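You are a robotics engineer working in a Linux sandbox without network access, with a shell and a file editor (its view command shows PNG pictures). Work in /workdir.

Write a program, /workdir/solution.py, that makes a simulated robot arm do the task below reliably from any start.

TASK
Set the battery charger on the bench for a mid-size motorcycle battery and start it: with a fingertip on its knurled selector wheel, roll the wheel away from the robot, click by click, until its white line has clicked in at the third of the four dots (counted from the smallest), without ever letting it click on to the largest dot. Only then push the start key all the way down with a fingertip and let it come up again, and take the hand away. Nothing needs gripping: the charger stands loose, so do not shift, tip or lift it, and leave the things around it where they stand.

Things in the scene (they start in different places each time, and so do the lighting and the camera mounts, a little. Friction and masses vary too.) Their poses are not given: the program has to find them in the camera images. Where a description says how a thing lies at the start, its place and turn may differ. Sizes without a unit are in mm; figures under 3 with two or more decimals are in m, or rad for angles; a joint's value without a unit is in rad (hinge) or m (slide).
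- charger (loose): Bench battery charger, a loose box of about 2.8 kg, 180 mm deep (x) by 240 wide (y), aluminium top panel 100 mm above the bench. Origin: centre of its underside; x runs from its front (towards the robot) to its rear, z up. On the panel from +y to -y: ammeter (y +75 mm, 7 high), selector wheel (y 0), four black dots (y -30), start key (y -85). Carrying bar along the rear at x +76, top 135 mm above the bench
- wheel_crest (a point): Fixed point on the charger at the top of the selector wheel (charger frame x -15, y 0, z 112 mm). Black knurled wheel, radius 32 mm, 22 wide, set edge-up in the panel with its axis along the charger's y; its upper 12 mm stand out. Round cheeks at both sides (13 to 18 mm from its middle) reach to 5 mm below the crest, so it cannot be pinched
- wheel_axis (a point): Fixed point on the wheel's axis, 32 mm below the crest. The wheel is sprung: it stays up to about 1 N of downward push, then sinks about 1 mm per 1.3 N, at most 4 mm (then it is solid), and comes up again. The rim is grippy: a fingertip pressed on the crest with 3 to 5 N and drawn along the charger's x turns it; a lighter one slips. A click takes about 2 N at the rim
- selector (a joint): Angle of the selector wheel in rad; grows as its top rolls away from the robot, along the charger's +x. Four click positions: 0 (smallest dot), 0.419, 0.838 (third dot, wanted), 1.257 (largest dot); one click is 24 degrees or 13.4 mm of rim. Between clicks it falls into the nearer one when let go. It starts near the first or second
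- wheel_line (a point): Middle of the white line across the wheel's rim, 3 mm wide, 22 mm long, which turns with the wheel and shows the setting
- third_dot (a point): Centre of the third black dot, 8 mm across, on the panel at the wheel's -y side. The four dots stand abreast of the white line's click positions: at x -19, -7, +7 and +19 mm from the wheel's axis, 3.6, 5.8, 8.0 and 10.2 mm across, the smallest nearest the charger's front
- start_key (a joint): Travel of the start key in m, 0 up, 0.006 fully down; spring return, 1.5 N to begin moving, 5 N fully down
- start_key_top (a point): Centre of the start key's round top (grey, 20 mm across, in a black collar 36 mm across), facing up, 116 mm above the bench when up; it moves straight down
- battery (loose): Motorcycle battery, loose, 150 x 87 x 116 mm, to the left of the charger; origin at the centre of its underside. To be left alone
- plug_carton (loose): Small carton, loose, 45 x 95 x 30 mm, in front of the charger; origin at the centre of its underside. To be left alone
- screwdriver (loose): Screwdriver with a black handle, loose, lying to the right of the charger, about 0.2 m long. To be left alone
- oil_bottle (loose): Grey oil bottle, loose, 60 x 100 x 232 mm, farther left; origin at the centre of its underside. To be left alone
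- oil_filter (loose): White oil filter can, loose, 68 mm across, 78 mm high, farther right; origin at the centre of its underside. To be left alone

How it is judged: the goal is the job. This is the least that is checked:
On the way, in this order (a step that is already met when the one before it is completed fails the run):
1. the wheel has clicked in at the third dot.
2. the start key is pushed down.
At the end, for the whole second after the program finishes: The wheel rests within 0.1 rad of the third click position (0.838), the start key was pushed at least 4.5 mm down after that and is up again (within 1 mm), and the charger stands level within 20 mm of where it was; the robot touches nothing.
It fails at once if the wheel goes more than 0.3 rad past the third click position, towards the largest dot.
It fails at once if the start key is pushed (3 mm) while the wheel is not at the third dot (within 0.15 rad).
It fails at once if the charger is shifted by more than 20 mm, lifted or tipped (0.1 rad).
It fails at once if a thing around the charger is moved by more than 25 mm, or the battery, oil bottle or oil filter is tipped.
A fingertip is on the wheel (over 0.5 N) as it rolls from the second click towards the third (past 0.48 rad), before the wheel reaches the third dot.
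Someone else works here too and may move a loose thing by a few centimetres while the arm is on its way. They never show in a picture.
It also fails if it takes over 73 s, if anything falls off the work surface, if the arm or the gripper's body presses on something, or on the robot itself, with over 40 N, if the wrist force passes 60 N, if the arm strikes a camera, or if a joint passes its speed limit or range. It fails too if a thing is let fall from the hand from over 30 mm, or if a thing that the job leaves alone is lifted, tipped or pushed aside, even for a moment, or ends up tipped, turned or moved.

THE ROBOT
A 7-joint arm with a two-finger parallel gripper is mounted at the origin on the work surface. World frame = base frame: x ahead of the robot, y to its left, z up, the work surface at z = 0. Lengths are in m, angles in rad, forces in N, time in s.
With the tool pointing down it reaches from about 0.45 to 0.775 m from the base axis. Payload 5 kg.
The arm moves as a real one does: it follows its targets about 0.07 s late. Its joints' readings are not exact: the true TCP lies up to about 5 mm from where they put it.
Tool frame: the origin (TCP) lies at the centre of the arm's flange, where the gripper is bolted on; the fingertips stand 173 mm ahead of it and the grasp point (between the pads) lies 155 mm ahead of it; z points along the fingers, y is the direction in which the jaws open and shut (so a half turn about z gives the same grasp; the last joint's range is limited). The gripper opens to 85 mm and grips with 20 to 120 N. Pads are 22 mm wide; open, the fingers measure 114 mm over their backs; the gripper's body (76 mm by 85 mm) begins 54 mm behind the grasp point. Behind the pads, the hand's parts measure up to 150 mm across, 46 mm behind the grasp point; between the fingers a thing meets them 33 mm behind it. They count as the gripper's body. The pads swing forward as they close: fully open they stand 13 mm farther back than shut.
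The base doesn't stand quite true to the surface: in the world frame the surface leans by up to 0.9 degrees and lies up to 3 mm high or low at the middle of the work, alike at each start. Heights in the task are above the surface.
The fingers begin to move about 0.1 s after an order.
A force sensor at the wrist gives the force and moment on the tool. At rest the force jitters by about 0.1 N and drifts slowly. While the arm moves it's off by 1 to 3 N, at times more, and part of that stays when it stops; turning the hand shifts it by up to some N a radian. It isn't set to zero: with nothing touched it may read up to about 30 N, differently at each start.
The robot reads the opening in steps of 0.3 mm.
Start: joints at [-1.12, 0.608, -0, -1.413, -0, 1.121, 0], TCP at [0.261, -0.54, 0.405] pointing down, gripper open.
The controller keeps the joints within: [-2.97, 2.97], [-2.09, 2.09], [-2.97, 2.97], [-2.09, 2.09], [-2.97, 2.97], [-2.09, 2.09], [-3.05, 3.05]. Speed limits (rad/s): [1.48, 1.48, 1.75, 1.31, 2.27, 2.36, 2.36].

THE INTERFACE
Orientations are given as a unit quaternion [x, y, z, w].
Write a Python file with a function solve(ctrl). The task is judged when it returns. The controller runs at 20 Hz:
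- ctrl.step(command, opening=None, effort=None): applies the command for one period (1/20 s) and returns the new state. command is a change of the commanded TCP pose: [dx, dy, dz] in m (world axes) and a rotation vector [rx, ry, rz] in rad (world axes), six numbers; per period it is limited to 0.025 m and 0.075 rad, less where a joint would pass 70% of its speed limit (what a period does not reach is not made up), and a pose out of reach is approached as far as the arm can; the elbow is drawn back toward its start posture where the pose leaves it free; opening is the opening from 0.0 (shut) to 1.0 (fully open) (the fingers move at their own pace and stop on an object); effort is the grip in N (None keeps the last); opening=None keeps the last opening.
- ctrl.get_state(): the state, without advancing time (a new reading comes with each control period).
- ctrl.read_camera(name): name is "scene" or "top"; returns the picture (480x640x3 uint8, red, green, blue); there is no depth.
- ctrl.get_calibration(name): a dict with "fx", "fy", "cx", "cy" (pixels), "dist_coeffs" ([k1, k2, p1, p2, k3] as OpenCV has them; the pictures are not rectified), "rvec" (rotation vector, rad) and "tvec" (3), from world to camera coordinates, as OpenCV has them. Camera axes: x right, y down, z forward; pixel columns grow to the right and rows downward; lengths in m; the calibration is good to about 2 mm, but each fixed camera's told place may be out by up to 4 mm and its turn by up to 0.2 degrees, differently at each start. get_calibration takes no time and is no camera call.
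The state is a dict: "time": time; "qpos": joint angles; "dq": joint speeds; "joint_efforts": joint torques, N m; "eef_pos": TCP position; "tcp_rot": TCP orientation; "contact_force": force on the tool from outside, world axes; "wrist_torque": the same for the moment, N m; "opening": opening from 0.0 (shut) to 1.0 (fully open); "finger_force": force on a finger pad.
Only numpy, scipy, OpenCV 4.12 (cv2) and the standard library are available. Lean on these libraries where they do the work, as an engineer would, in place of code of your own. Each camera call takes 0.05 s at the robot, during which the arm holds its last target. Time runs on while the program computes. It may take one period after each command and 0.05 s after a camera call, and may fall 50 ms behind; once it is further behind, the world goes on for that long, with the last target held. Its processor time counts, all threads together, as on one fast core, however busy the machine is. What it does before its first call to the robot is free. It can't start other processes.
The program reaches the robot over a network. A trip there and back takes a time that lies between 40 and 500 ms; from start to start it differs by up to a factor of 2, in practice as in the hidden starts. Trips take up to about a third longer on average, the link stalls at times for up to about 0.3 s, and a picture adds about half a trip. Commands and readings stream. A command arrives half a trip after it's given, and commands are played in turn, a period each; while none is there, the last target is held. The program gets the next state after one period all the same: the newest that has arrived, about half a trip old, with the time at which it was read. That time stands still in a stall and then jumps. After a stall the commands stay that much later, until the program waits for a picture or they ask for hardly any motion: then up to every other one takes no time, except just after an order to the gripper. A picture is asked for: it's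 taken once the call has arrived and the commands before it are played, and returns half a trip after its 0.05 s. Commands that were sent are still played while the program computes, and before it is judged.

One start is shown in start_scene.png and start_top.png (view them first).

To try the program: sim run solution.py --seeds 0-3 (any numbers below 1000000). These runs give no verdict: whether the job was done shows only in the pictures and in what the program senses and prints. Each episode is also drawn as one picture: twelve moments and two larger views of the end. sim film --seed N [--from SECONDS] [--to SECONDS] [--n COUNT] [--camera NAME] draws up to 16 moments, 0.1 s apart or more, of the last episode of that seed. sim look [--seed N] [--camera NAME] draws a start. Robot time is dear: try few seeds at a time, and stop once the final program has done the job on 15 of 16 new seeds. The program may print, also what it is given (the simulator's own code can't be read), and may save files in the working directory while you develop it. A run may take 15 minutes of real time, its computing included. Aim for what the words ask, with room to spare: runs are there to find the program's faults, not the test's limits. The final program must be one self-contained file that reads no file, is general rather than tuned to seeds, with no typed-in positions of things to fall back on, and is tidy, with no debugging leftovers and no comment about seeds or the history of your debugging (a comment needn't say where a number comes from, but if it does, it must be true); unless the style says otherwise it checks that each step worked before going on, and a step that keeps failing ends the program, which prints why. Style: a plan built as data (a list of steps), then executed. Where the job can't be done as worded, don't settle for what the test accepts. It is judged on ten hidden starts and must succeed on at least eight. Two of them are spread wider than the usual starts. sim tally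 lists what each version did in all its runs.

View /workdir/start_scene.png

View /workdir/start_top.png

```bash
cd /workdir; ls -la; sim --help; sim run --help; sim look --help; sim film --help; nproc; python -V
```

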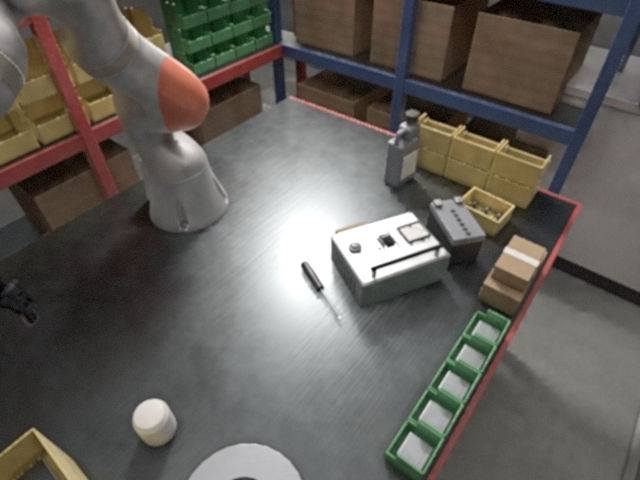

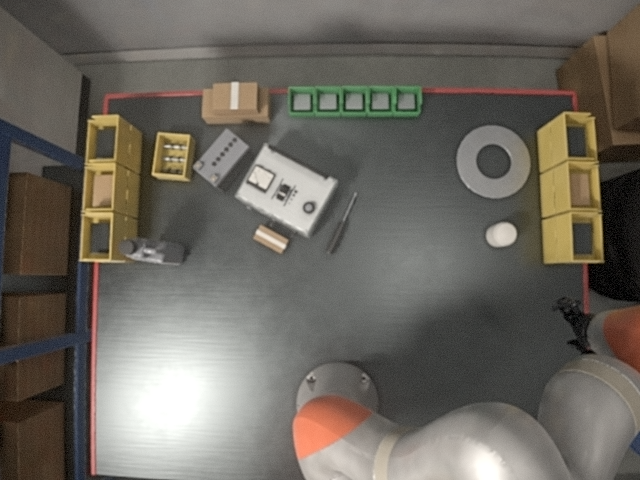

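```text
total 860
drwxr-xr-x  3 agent agent   4096 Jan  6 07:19 .
drwxr-xr-x 23 root  root    4096 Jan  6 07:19 ..
drwxr-xr-x  2 agent agent   4096 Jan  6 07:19 pics
-rw-r--r--  1 agent agent 419522 Jan  1  1970 start_scene.png
-rw-r--r--  1 agent agent 444552 Jan  1  1970 start_top.png
usage: sim [-h] {run,look,film,tally} ...

positional arguments:
  {run,look,film,tally}

options:
  -h, --help            show this help message and exit
usage: sim run [-h] [--seeds SEEDS] [--film] program

positional arguments:
  program

options:
  -h, --help     show this help message and exit
  --seeds SEEDS
  --film
usage: sim look [-h] [--seed SEED] [--camera CAMERA]

options:
  -h, --help       show this help message and exit
  --seed SEED
  --camera CAMERA
usage: sim film [-h] [--seed SEED] [--from START] [--to STOP] [--n N]
                [--camera CAMERA]

options:
  -h, --help       show this help message and exit
  --seed SEED
  --from START
  --to STOP
  --n N
  --camera CAMERA
4
Python 3.13.15
```

```bash
cd /workdir; mkdir -p data; cat > grab.py <<'E'
import numpy as np, pickle, time, os
def solve(ctrl):
    s=ctrl.get_state()
    d={'state':s}
    for c in ('scene','top'):
        d[c]=[ctrl.read_camera(c) for _ in range(3)]
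        d[c+'_cal']=ctrl.get_calibration(c)
        print(c,d[c+'_cal'])
    print(s, ctrl.get_state()['time'])
    n=len(os.listdir('data'))
    pickle.dump(d,open('data/g_%d.pkl'%(time.time_ns()),'wb'))
E
time sim run grab.py --seeds 0-3; ls data pics; time sim look --seed 5 --camera top
```

```text
seed 0: ran (4.41 s)
  peaks (forces smoothed over 0.04 s; joint_speed as a share of its limit): {'wrist_N': 0.03, 'joint_speed': 0.0}
  printed:
    scene {'fx': 420.70204173932996, 'fy': 420.70204173932996, 'cx': 314.764076064826, 'cy': 238.10333862216228, 'dist_coeffs': array([-0.04748653,  0.        ,  0.        ,  0.        ,  0.        ]), 'rvec': array([ 2.26111461,  0.7939503 , -0.31311602]), 'tvec': array([-0.38260158, -0.12260868,  1.2901665 ])}
    top {'fx': 414.0604923704856, 'fy': 414.0604923704856, 'cx': 317.7363769071697, 'cy': 241.84600095908596, 'dist_coeffs': array([-0.08357155,  0.        ,  0.        ,  0.        ,  0.        ]), 'rvec': array([ 2.16076057, -2.17318993,  0.12325343]), 'tvec': array([0.02765561, 0.47566706, 1.18476481])}
    {'time': 0.0, 'qpos': array([-1.12000292e+00,  6.07798497e-01,  5.33359377e-06, -1.41319854e+00,
           -3.61298099e-08,  1.12059256e+00,  5.44439738e-06]), 'dq': array([-0.00160239, -0.00053097, -0.00140278,  0.00045889,  0.000582  ,
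            0.00274011,  0.00021757]), 'joint_efforts': array([-3.47476647e-01, -5.84403268e+01, -7.29560591e-01,  2.37783235e+01,
           -6.75651790e-01,  1.97014568e-02,  1.74097297e-02]), 'eef_pos': array([ 0.26140585, -0.5400511 ,  0.40472252]), 'tcp_rot': array([ 8.47254057e-01, -5.31187878e-01,  2.09428037e-06, -4.65258782e-07]), 'contact_force': array([  4.44659014,   8.51489315, -14.26043913]), 'wrist_torque': array([ 0.26816955, -0.02131316,  0.06929519]), 'finger_force': 0.0, 'opening': 1.0014754098360654} 2.9167
seed 1: ran (4.48 s)
  peaks (forces smoothed over 0.04 s; joint_speed as a share of its limit): {'wrist_N': 0.03, 'joint_speed': 0.0}
  printed:
    scene {'fx': 420.70204173932996, 'fy': 420.70204173932996, 'cx': 314.764076064826, 'cy': 238.10333862216228, 'dist_coeffs': array([-0.04748653,  0.        ,  0.        ,  0.        ,  0.        ]), 'rvec': array([ 2.22676201,  0.763046  , -0.31165097]), 'tvec': array([-0.39240446, -0.10593585,  1.27615842])}
    top {'fx': 414.0604923704856, 'fy': 414.0604923704856, 'cx': 317.7363769071697, 'cy': 241.84600095908596, 'dist_coeffs': array([-0.08357155,  0.        ,  0.        ,  0.        ,  0.        ]), 'rvec': array([ 2.13873017, -2.18227124,  0.12965766]), 'tvec': array([0.04692448, 0.47354418, 1.20441898])}
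    {'time': 0.0, 'qpos': array([-1.11999943e+00,  6.07801695e-01,  4.66058370e-07, -1.41320202e+00,
            9.49837435e-07,  1.12060179e+00, -1.45443818e-06]), 'dq': array([-1.36960283e-03,  6.02267506e-05,  1.63437111e-03,  1.83604149e-03,
            7.81824869e-04,  1.53177103e-03,  6.73644105e-04]), 'joint_efforts': array([-3.44936185e-01, -5.84214234e+01, -7.20473014e-01,  2.38008259e+01,
           -6.58812837e-01,  2.69617056e-02,  1.71137525e-02]), 'eef_pos': array([ 0.26140489, -0.54004927,  0.40471935]), 'tcp_rot': array([ 8.47255642e-01, -5.31185352e-01, -5.14597934e-06, -3.88802269e-06]), 'contact_force': array([ 1.25931888, -8.13992175, -3.67785215]), 'wrist_torque': array([ 0.02205   , -0.00419513,  0.00292386]), 'finger_force': 0.0, 'opening': 1.0014754098360654} 3.025
seed 2: ran (3.6 s)
  peaks (forces smoothed over 0.04 s; joint_speed as a share of its limit): {'wrist_N': 0.03, 'joint_speed': 0.0}
  printed:
    scene {'fx': 420.70204173932996, 'fy': 420.70204173932996, 'cx': 314.764076064826, 'cy': 238.10333862216228, 'dist_coeffs': array([-0.04748653,  0.        ,  0.        ,  0.        ,  0.        ]), 'rvec': array([ 2.26735561,  0.79058172, -0.33609267]), 'tvec': array([-0.38198696, -0.13492995,  1.29364352])}
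    top {'fx': 414.0604923704856, 'fy': 414.0604923704856, 'cx': 317.7363769071697, 'cy': 241.84600095908596, 'dist_coeffs': array([-0.08357155,  0.        ,  0.        ,  0.        ,  0.        ]), 'rvec': array([ 2.19363167, -2.15816381,  0.15354173]), 'tvec': array([0.0171993 , 0.47830976, 1.20995634])}
    {'time': 0.0, 'qpos': array([-1.11999473e+00,  6.07801815e-01,  2.71087899e-06, -1.41319887e+00,
           -2.84752671e-06,  1.12060459e+00,  8.71638818e-07]), 'dq': array([ 0.00098186,  0.00069538,  0.0008696 , -0.00070166,  0.00058531,
            0.00071951,  0.00018156]), 'joint_efforts': array([-3.47817672e-01, -5.84387746e+01, -7.48725713e-01,  2.37781173e+01,
           -6.70472988e-01,  2.09844070e-02, -3.03733891e-03]), 'eef_pos': array([ 0.26140824, -0.54004831,  0.40472041]), 'tcp_rot': array([ 8.47257200e-01, -5.31182866e-01, -5.61652263e-06, -2.92182969e-06]), 'contact_force': array([ -0.33274125,  -3.08337895, -12.24389149]), 'wrist_torque': array([ 0.08849676, -0.17489845,  0.04052817]), 'finger_force': 0.0, 'opening': 1.0014754098360654} 2.1917
seed 3: ran (3.58 s)
  peaks (forces smoothed over 0.04 s; joint_speed as a share of its limit): {'wrist_N': 0.03, 'joint_speed': 0.0}
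  printed:
    scene {'fx': 420.70204173932996, 'fy': 420.70204173932996, 'cx': 314.764076064826, 'cy': 238.10333862216228, 'dist_coeffs': array([-0.04748653,  0.        ,  0.        ,  0.        ,  0.        ]), 'rvec': array([ 2.25652977,  0.79534945, -0.32300585]), 'tvec': array([-0.38108938, -0.13807875,  1.29987566])}
    top {'fx': 414.0604923704856, 'fy': 414.0604923704856, 'cx': 317.7363769071697, 'cy': 241.84600095908596, 'dist_coeffs': array([-0.08357155,  0.        ,  0.        ,  0.        ,  0.        ]), 'rvec': array([ 2.19923692, -2.14914446,  0.08206563]), 'tvec': array([0.04249878, 0.45639985, 1.22232321])}
    {'time': 0.0, 'qpos': array([-1.11999811e+00,  6.07801187e-01, -7.75213240e-07, -1.41319927e+00,
            5.64741276e-06,  1.12059995e+00,  1.97223015e-06]), 'dq': array([ 1.50907287e-04,  1.00955660e-03, -3.98545527e-04, -3.31012251e-04,
           -1.85934752e-04, -6.45170358e-04, -2.60337526e-05]), 'joint_efforts': array([-3.28625744e-01, -5.84307022e+01, -7.38856430e-01,  2.37608537e+01,
           -6.70964443e-01,  3.19564431e-02,  2.10589831e-02]), 'eef_pos': array([ 0.26140601, -0.54004988,  0.40472065]), 'tcp_rot': array([ 8.47254267e-01, -5.31187545e-01, -2.05054376e-06, -4.02501957e-06]), 'contact_force': array([4.0258949 , 0.00661726, 0.4205109 ]), 'wrist_torque': array([-0.00526657, -0.05491946,  0.02833841]), 'finger_force': 0.0, 'opening': 1.0014754098360654} 2.1667
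4 run
data:
g_1799220023301982921.pkl
g_1799220023444153873.pkl
g_1799220023837677104.pkl
g_1799220023971664030.pkl

pics:
picture: /workdir/pics/look_1.png

real	0m8.624s
user	0m0.031s
sys	0m0.008s

real	0m2.012s
user	0m0.040s
sys	0m0.000s
```

```bash
cd /workdir; cat > z.py <<'E'
import pickle,glob,cv2,numpy as np
rows=[]
for f in sorted(glob.glob('data/g_*'))[:4]:
    d=pickle.load(open(f,'rb'))
    rows.append(np.hstack([d['scene'][0],d['top'][0]]))
    for c in ('scene','top'):
        k=d[c+'_cal'];R=cv2.Rodrigues(k['rvec'])[0];print(c,-R.T@k['tvec'], np.std(d[c][0].astype(float)-d[c][1])/1.41)
cv2.imwrite('pics/a.png',np.vstack(rows)[...,::-1])
a=cv2.imread('start_top.png')[130:260,220:350];b=cv2.imread('start_scene.png')[190:320,325:455]
cv2.imwrite('pics/b.png',cv2.resize(np.hstack([a,b]),None,fx=7,fy=7,interpolation=cv2.INTER_CUBIC))
E
python z.py
```

View /workdir/pics/a.png

View /workdir/pics/b.png

```text
scene [ 0.92901126 -0.52984689  0.83296701] 1.8662008894126683
top [0.33792633 0.05803415 1.2551925 ] 2.837444041527667
scene [ 0.92757615 -0.54573742  0.83411314] 1.6782612636184837
top [0.35117875 0.0411137  1.25664798] 2.9988724851433934
scene [ 0.90897457 -0.53437219  0.84507873] 1.7970289916616706
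top [0.34346713 0.03026231 1.22955527] 2.979171568081022
scene [ 0.91116444 -0.55643045  0.80867082] 1.683300131714668
top [0.32827244 0.04011726 1.25207783] 2.95507386127447
```

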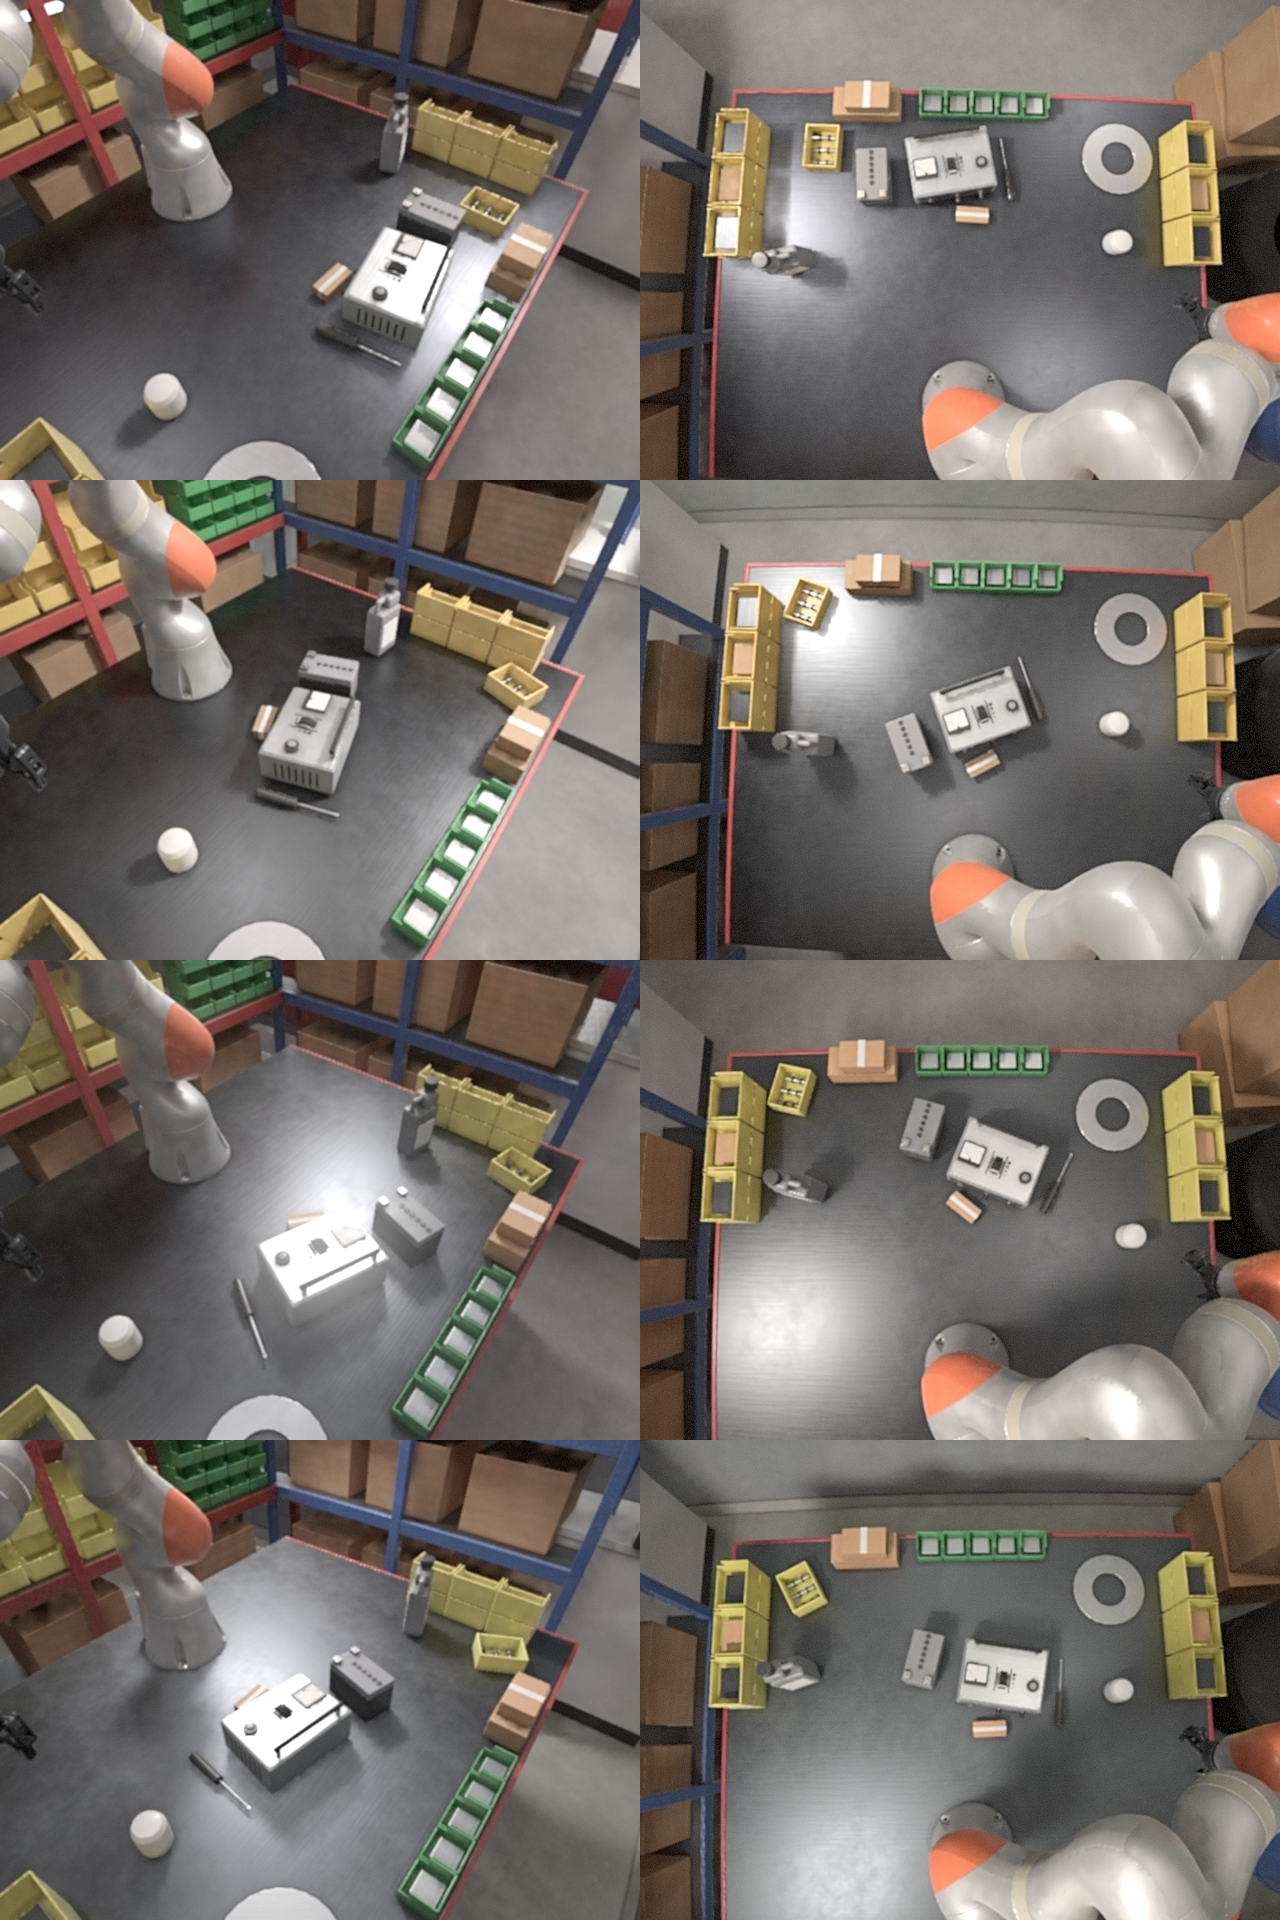

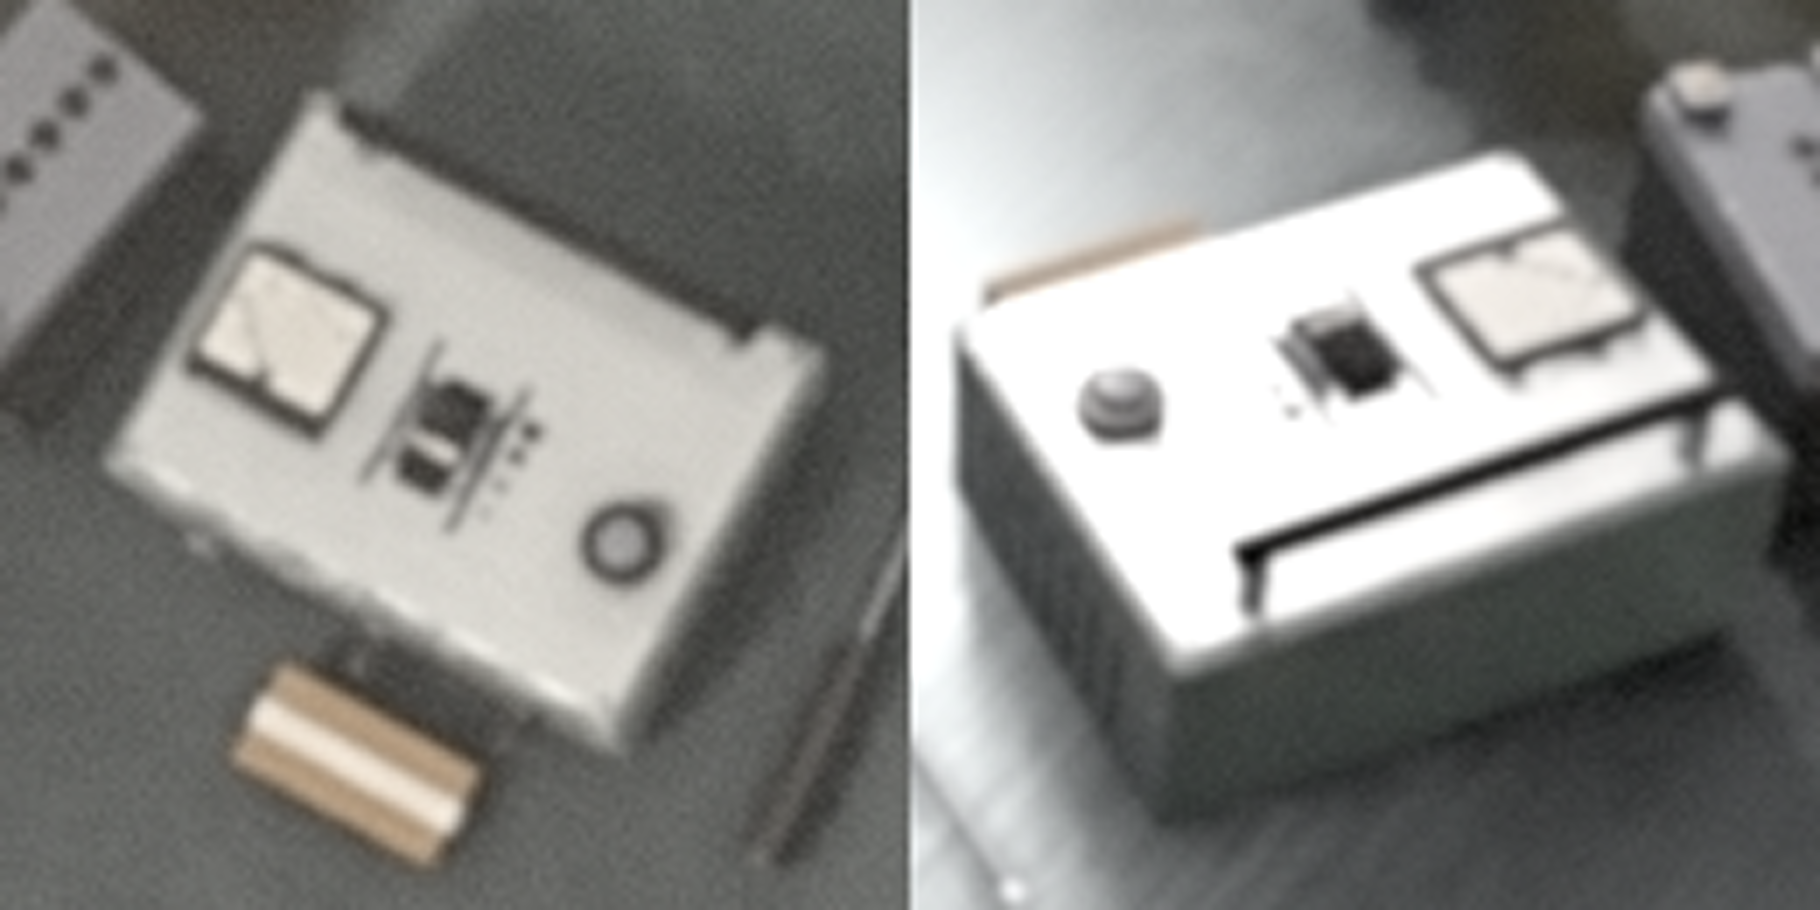

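```bash
cd /workdir; cat > grab.py <<'E'
import numpy as np, pickle, time, os
def solve(ctrl):
    d={}
    for c in ('scene','top'):
        d[c]=[ctrl.read_camera(c)]
        d[c+'_cal']=ctrl.get_calibration(c)
    pickle.dump(d,open('data/g_%d.pkl'%(time.time_ns()),'wb'))
E
sim run grab.py --seeds 4-19 | grep seed | tr '\n' ' '
cat > vis0.py <<'E'
import pickle,glob,cv2,numpy as np
def proj(k,P):
    K=np.array([[k['fx'],0,k['cx']],[0,k['fy'],k['cy']],[0,0,1]])
    return cv2.projectPoints(P.reshape(-1,3),k['rvec'],k['tvec'],K,k['dist_coeffs'])[0].reshape(P.shape[:-1]+(2,)).astype(np.float32)
def rect(img,k,pose,xs,ys,z):
    X,Y=np.meshgrid(xs,ys,indexing='ij');c,s=np.cos(pose[2]),np.sin(pose[2])
    P=np.stack([pose[0]+c*X-s*Y,pose[1]+s*X+c*Y,0*X+z],-1)
    return cv2.remap(img,proj(k,P),None,cv2.INTER_CUBIC)
if __name__=='__main__':
  out=[]
  for f in sorted(glob.glob('data/g_*')):
    d=pickle.load(open(f,'rb'))
    out.append(rect(d['top'][0],d['top_cal'],(0,0,0),np.arange(.9,.3,-.0015),np.arange(.36,-.24,-.0015),.1)[:400,:400])
  cv2.imwrite('pics/a.png',np.vstack([np.hstack(out[i:i+5]) for i in range(0,20,5)])[...,::-1])
E
python vis0.py
```

View /workdir/pics/a.png

```text
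seed 4: ran (2.38 s) seed 5: ran (2.43 s) seed 6: ran (2.2 s) seed 7: ran (2.25 s) seed 8: ran (2.07 s) seed 9: ran (2.24 s) seed 10: ran (2.0 s) seed 11: ran (2.07 s) seed 12: ran (2.38 s) seed 13: ran (2.15 s) seed 14: ran (2.01 s) seed 15: ran (2.26 s) seed 16: ran (2.14 s) seed 17: ran (2.41 s) seed 18: ran (2.31 s) seed 19: ran (2.09 s)
```

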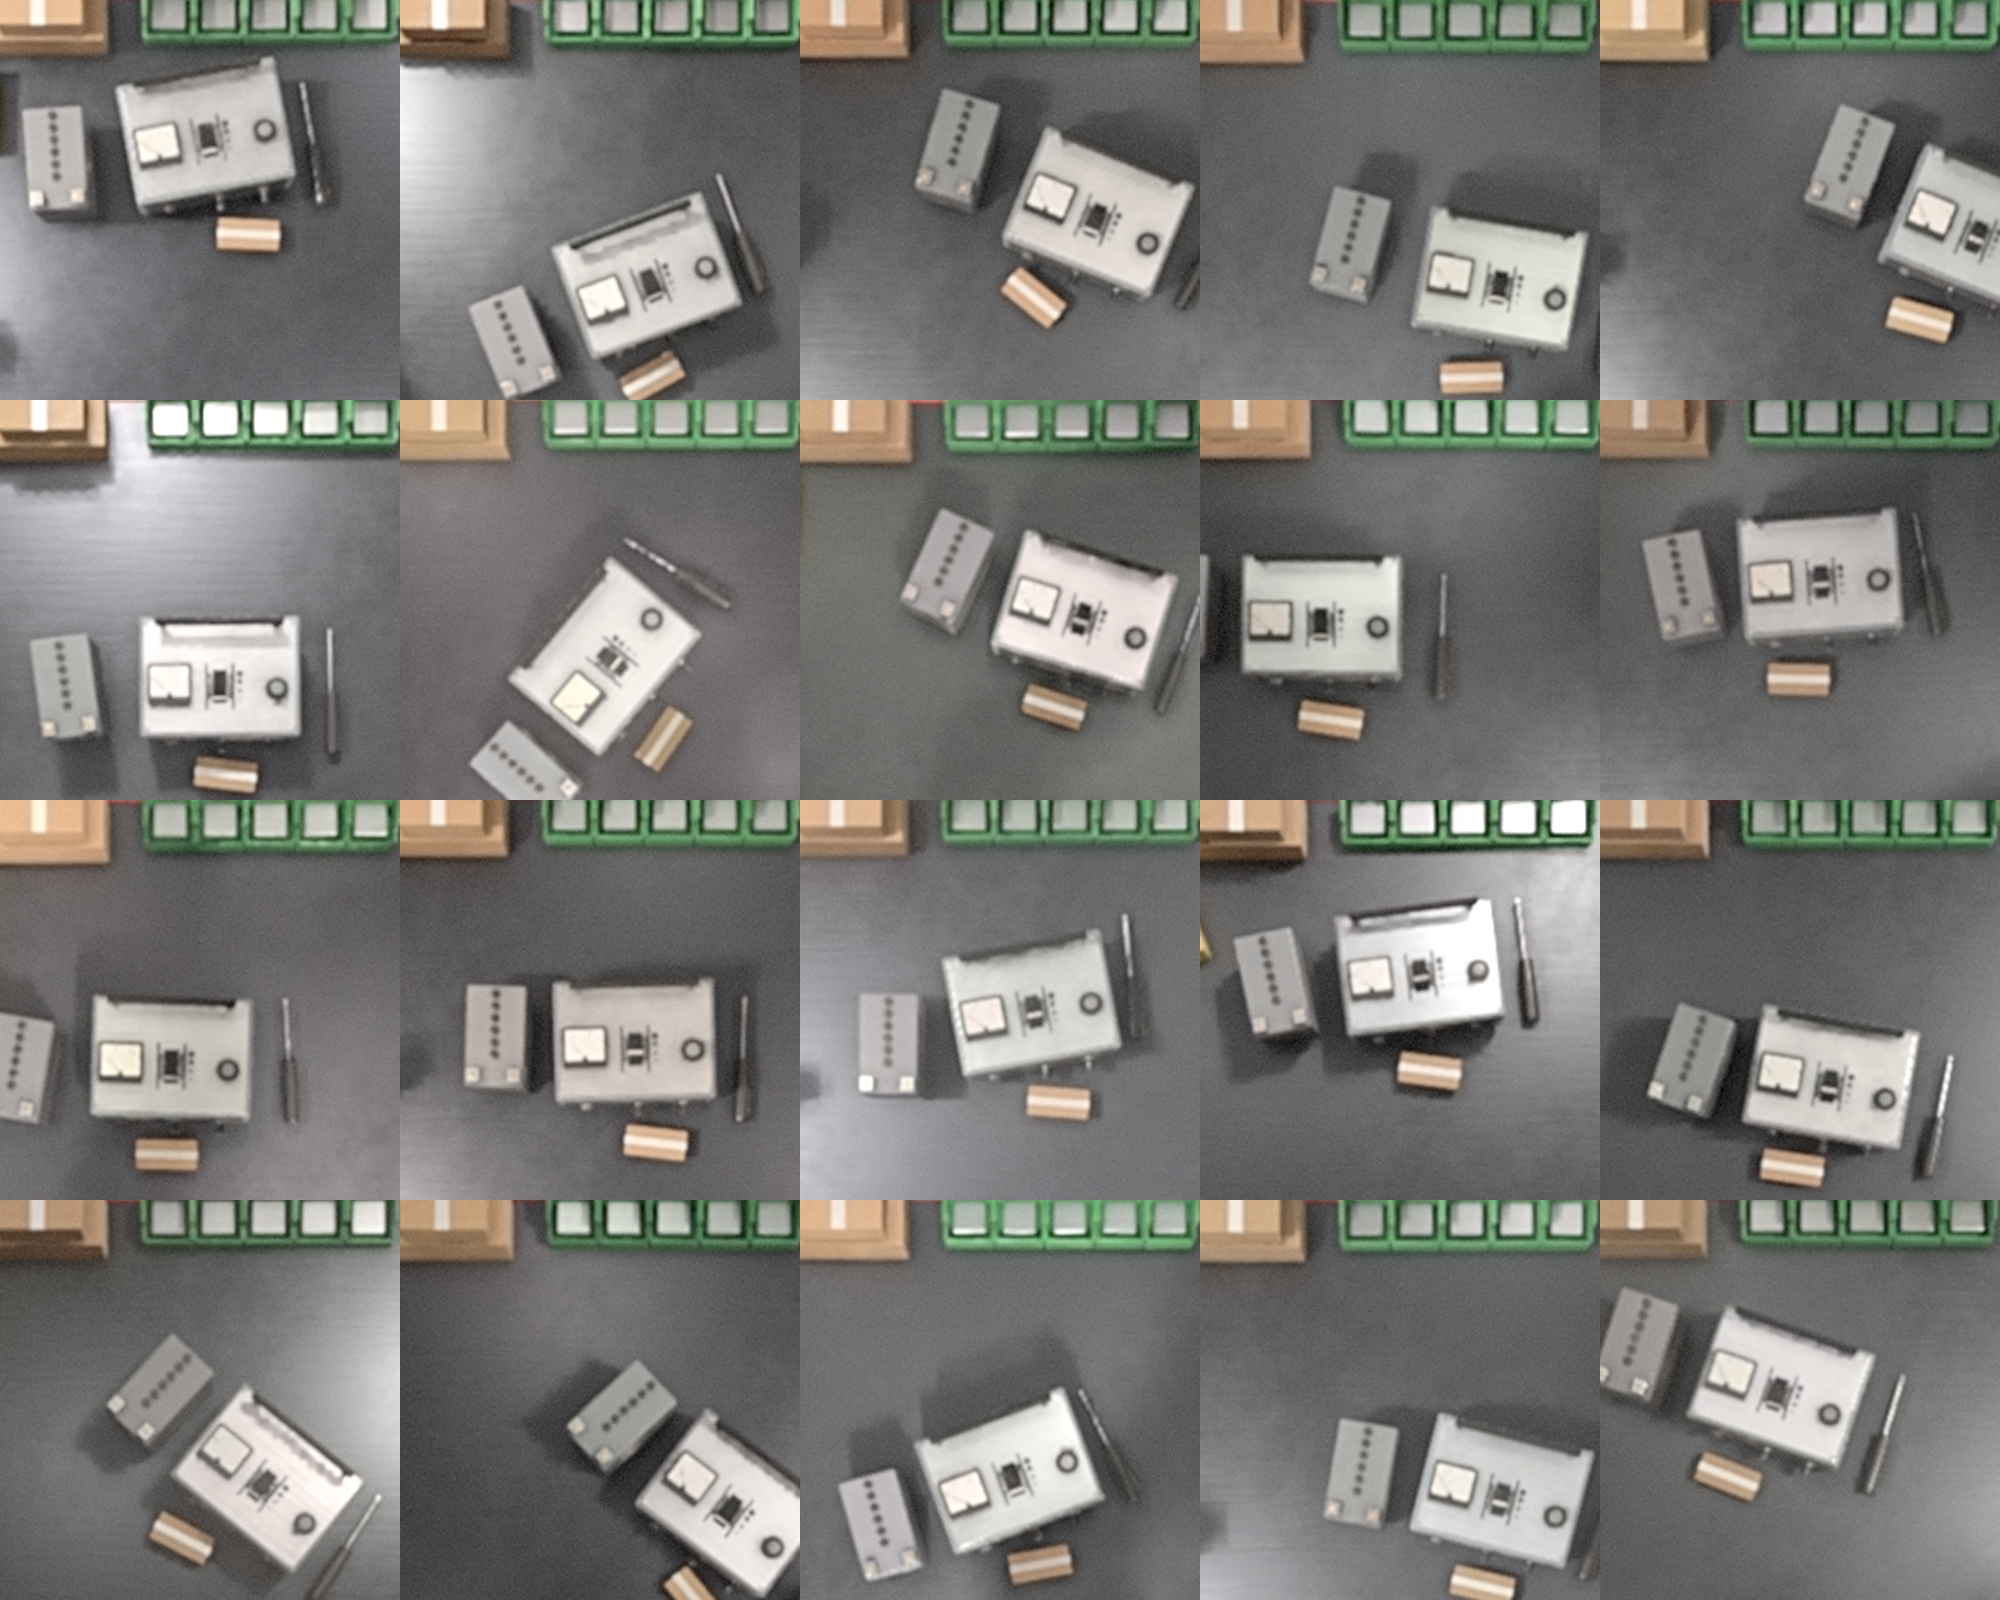

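```bash
cd /workdir; cat > vis1.py <<'E'
from vis0 import *
from scipy.optimize import minimize
def tmpl(X,Y):
    T=np.ones_like(X)
    x=X+.015
    T[(abs(x)<.031)&(abs(Y-.075)<.034)]=.1
    T[(abs(x)<.027)&(abs(Y-.075)<.030)]=1.1
    T[(abs(x)<.025)&(abs(Y)<.012)]=.1
    r=np.hypot(x,Y+.085);T[r<.018]=.2;T[r<.010]=.8
    return T.astype(np.float32)
xs=np.arange(-.06,.0301,.001);ys=np.arange(-.11,.1151,.001)
T=cv2.GaussianBlur(tmpl(*np.meshgrid(xs,ys,indexing='ij')),(0,0),2)
poses=[];A=[];B=[]
for f in sorted(glob.glob('data/g_*')):
    d=pickle.load(open(f,'rb'));res=[]
    for c in ('top','scene'):
        g=cv2.cvtColor(d[c][0],cv2.COLOR_RGB2GRAY).astype(np.float32);k=d[c+'_cal']
        best=(-1,)
        gx=np.arange(-.35,.35,.004)
        for a in np.radians(np.arange(-80,81,4)):
            r=rect(g,k,(.58,0,a),gx,gx,.107)
            m=cv2.matchTemplate(r,T[::4,::4].copy(),cv2.TM_CCOEFF_NORMED);_,v,_,l=cv2.minMaxLoc(m)
            if v>best[0]:
                u,w=gx[l[1]]-xs[0],gx[l[0]]-ys[0]
                best=(v,.58+np.cos(a)*u-np.sin(a)*w,np.sin(a)*u+np.cos(a)*w,a)
        S=np.array([.001,.001,.01]);p0=np.array(best[1:])
        o=minimize(lambda q:-np.corrcoef(rect(g,k,p0+q*S,xs,ys,.107).ravel(),T.ravel())[0,1],np.zeros(3),method='Nelder-Mead',options=dict(initial_simplex=np.vstack([np.zeros(3),2*np.eye(3)]),xatol=.05))
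        res.append(p0+o.x*S);print(c,round(best[0],2),round(-o.fun,2),res[-1].round(4),end='  ')
    print(((res[0]-res[1])*1000).round(1));poses.append(res)
    X=np.arange(.12,-.11,-.00025);Y=np.arange(.14,-.14,-.00025)
    A.append(rect(d['top'][0],d['top_cal'],res[0],X,Y,.107))
    B.append(rect(d['scene'][0],d['scene_cal'],res[1],X,Y,.107))
pickle.dump(poses,open('poses.pkl','wb'))
im=np.hstack([np.mean(A,0),np.mean(B,0)]).astype(np.uint8)
cv2.imwrite('pics/a.png',im[...,::-1])
o=[cv2.resize(b[100:800],None,fx=.4,fy=.4,interpolation=cv2.INTER_AREA) for b in B]
cv2.imwrite('pics/b.png',np.vstack([np.hstack(o[i:i+4]) for i in range(0,20,4)])[...,::-1])
E
python vis1.py
```

View /workdir/pics/a.png

View /workdir/pics/b.png

```text
top 0.74 0.77 [0.7064 0.051  0.1249]  scene 0.66 0.68 [0.6986 0.0532 0.1224]  [ 7.8 -2.2  2.5]
top 0.77 0.8 [ 0.4877 -0.0106  0.2897]  scene 0.61 0.63 [ 0.4884 -0.0107  0.2935]  [-0.7  0.2 -3.8]
top 0.75 0.8 [ 0.5851 -0.0887 -0.4494]  scene 0.7 0.72 [ 0.5761 -0.087  -0.4289]  [  9.   -1.7 -20.4]
top 0.76 0.8 [ 0.4857 -0.0912 -0.2374]  scene 0.7 0.73 [ 0.4908 -0.0977 -0.216 ]  [ -5.1   6.5 -21.5]
top 0.72 0.77 [ 0.5599 -0.2096 -0.4501]  scene 0.72 0.73 [ 0.5615 -0.2103 -0.4311]  [ -1.6   0.6 -19.1]
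top 0.74 0.76 [ 0.486   0.0304 -0.0537]  scene 0.68 0.7 [ 0.4878  0.0319 -0.0532]  [-1.8 -1.5 -0.5]
top 0.74 0.81 [0.5185 0.0538 0.8072]  scene 0.64 0.68 [0.5217 0.0547 0.803 ]  [-3.1 -0.9  4.2]
top 0.79 0.81 [ 0.5867 -0.067  -0.368 ]  scene 0.72 0.76 [ 0.5866 -0.0635 -0.3451]  [  0.1  -3.5 -22.9]
top 0.73 0.76 [ 0.5794  0.1781 -0.0734]  scene 0.7 0.72 [ 0.5853  0.174  -0.0651]  [-5.9  4.2 -8.3]
top 0.75 0.78 [0.6436 0.0292 0.0073]  scene 0.62 0.64 [0.646  0.0333 0.0208]  [ -2.4  -4.1 -13.5]
top 0.76 0.79 [ 0.5168  0.1026 -0.0913]  scene 0.66 0.69 [ 0.5187  0.0996 -0.0756]  [ -1.9   3.1 -15.7]
top 0.73 0.77 [ 0.5429  0.0076 -0.039 ]  scene 0.66 0.67 [ 0.5366  0.0071 -0.0604]  [ 6.4  0.5 21.4]
top 0.73 0.78 [0.5983 0.012  0.1232]  scene 0.67 0.69 [0.5936 0.0103 0.1248]  [ 4.7  1.6 -1.5]
top 0.7 0.73 [0.6522 0.0308 0.0559]  scene 0.58 0.6 [0.652  0.0307 0.0608]  [ 0.3  0.2 -5. ]
top 0.72 0.76 [ 0.4864  0.0135 -0.2489]  scene 0.66 0.7 [ 0.4913  0.008  -0.2304]  [ -4.9   5.5 -18.5]
top 0.7 0.75 [ 0.4833 -0.0427 -0.752 ]  scene 0.7 0.73 [ 0.4868 -0.0462 -0.7167]  [ -3.5   3.6 -35.3]
top 0.74 0.78 [ 0.4466 -0.1415 -0.7119]  scene 0.77 0.79 [ 0.4546 -0.1375 -0.6703]  [ -8.   -4.  -41.7]
top 0.79 0.81 [0.4966 0.0466 0.2927]  scene 0.63 0.65 [0.5028 0.0437 0.3021]  [-6.2  2.9 -9.4]
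top 0.75 0.79 [ 0.4665 -0.0942 -0.3168]  scene 0.71 0.73 [ 0.4733 -0.0999 -0.2999]  [ -6.8   5.7 -16.9]
top 0.74 0.79 [ 0.6241  0.0888 -0.399 ]  scene 0.72 0.76 [ 0.6193  0.0868 -0.3855]  [  4.8   2.1 -13.4]
```

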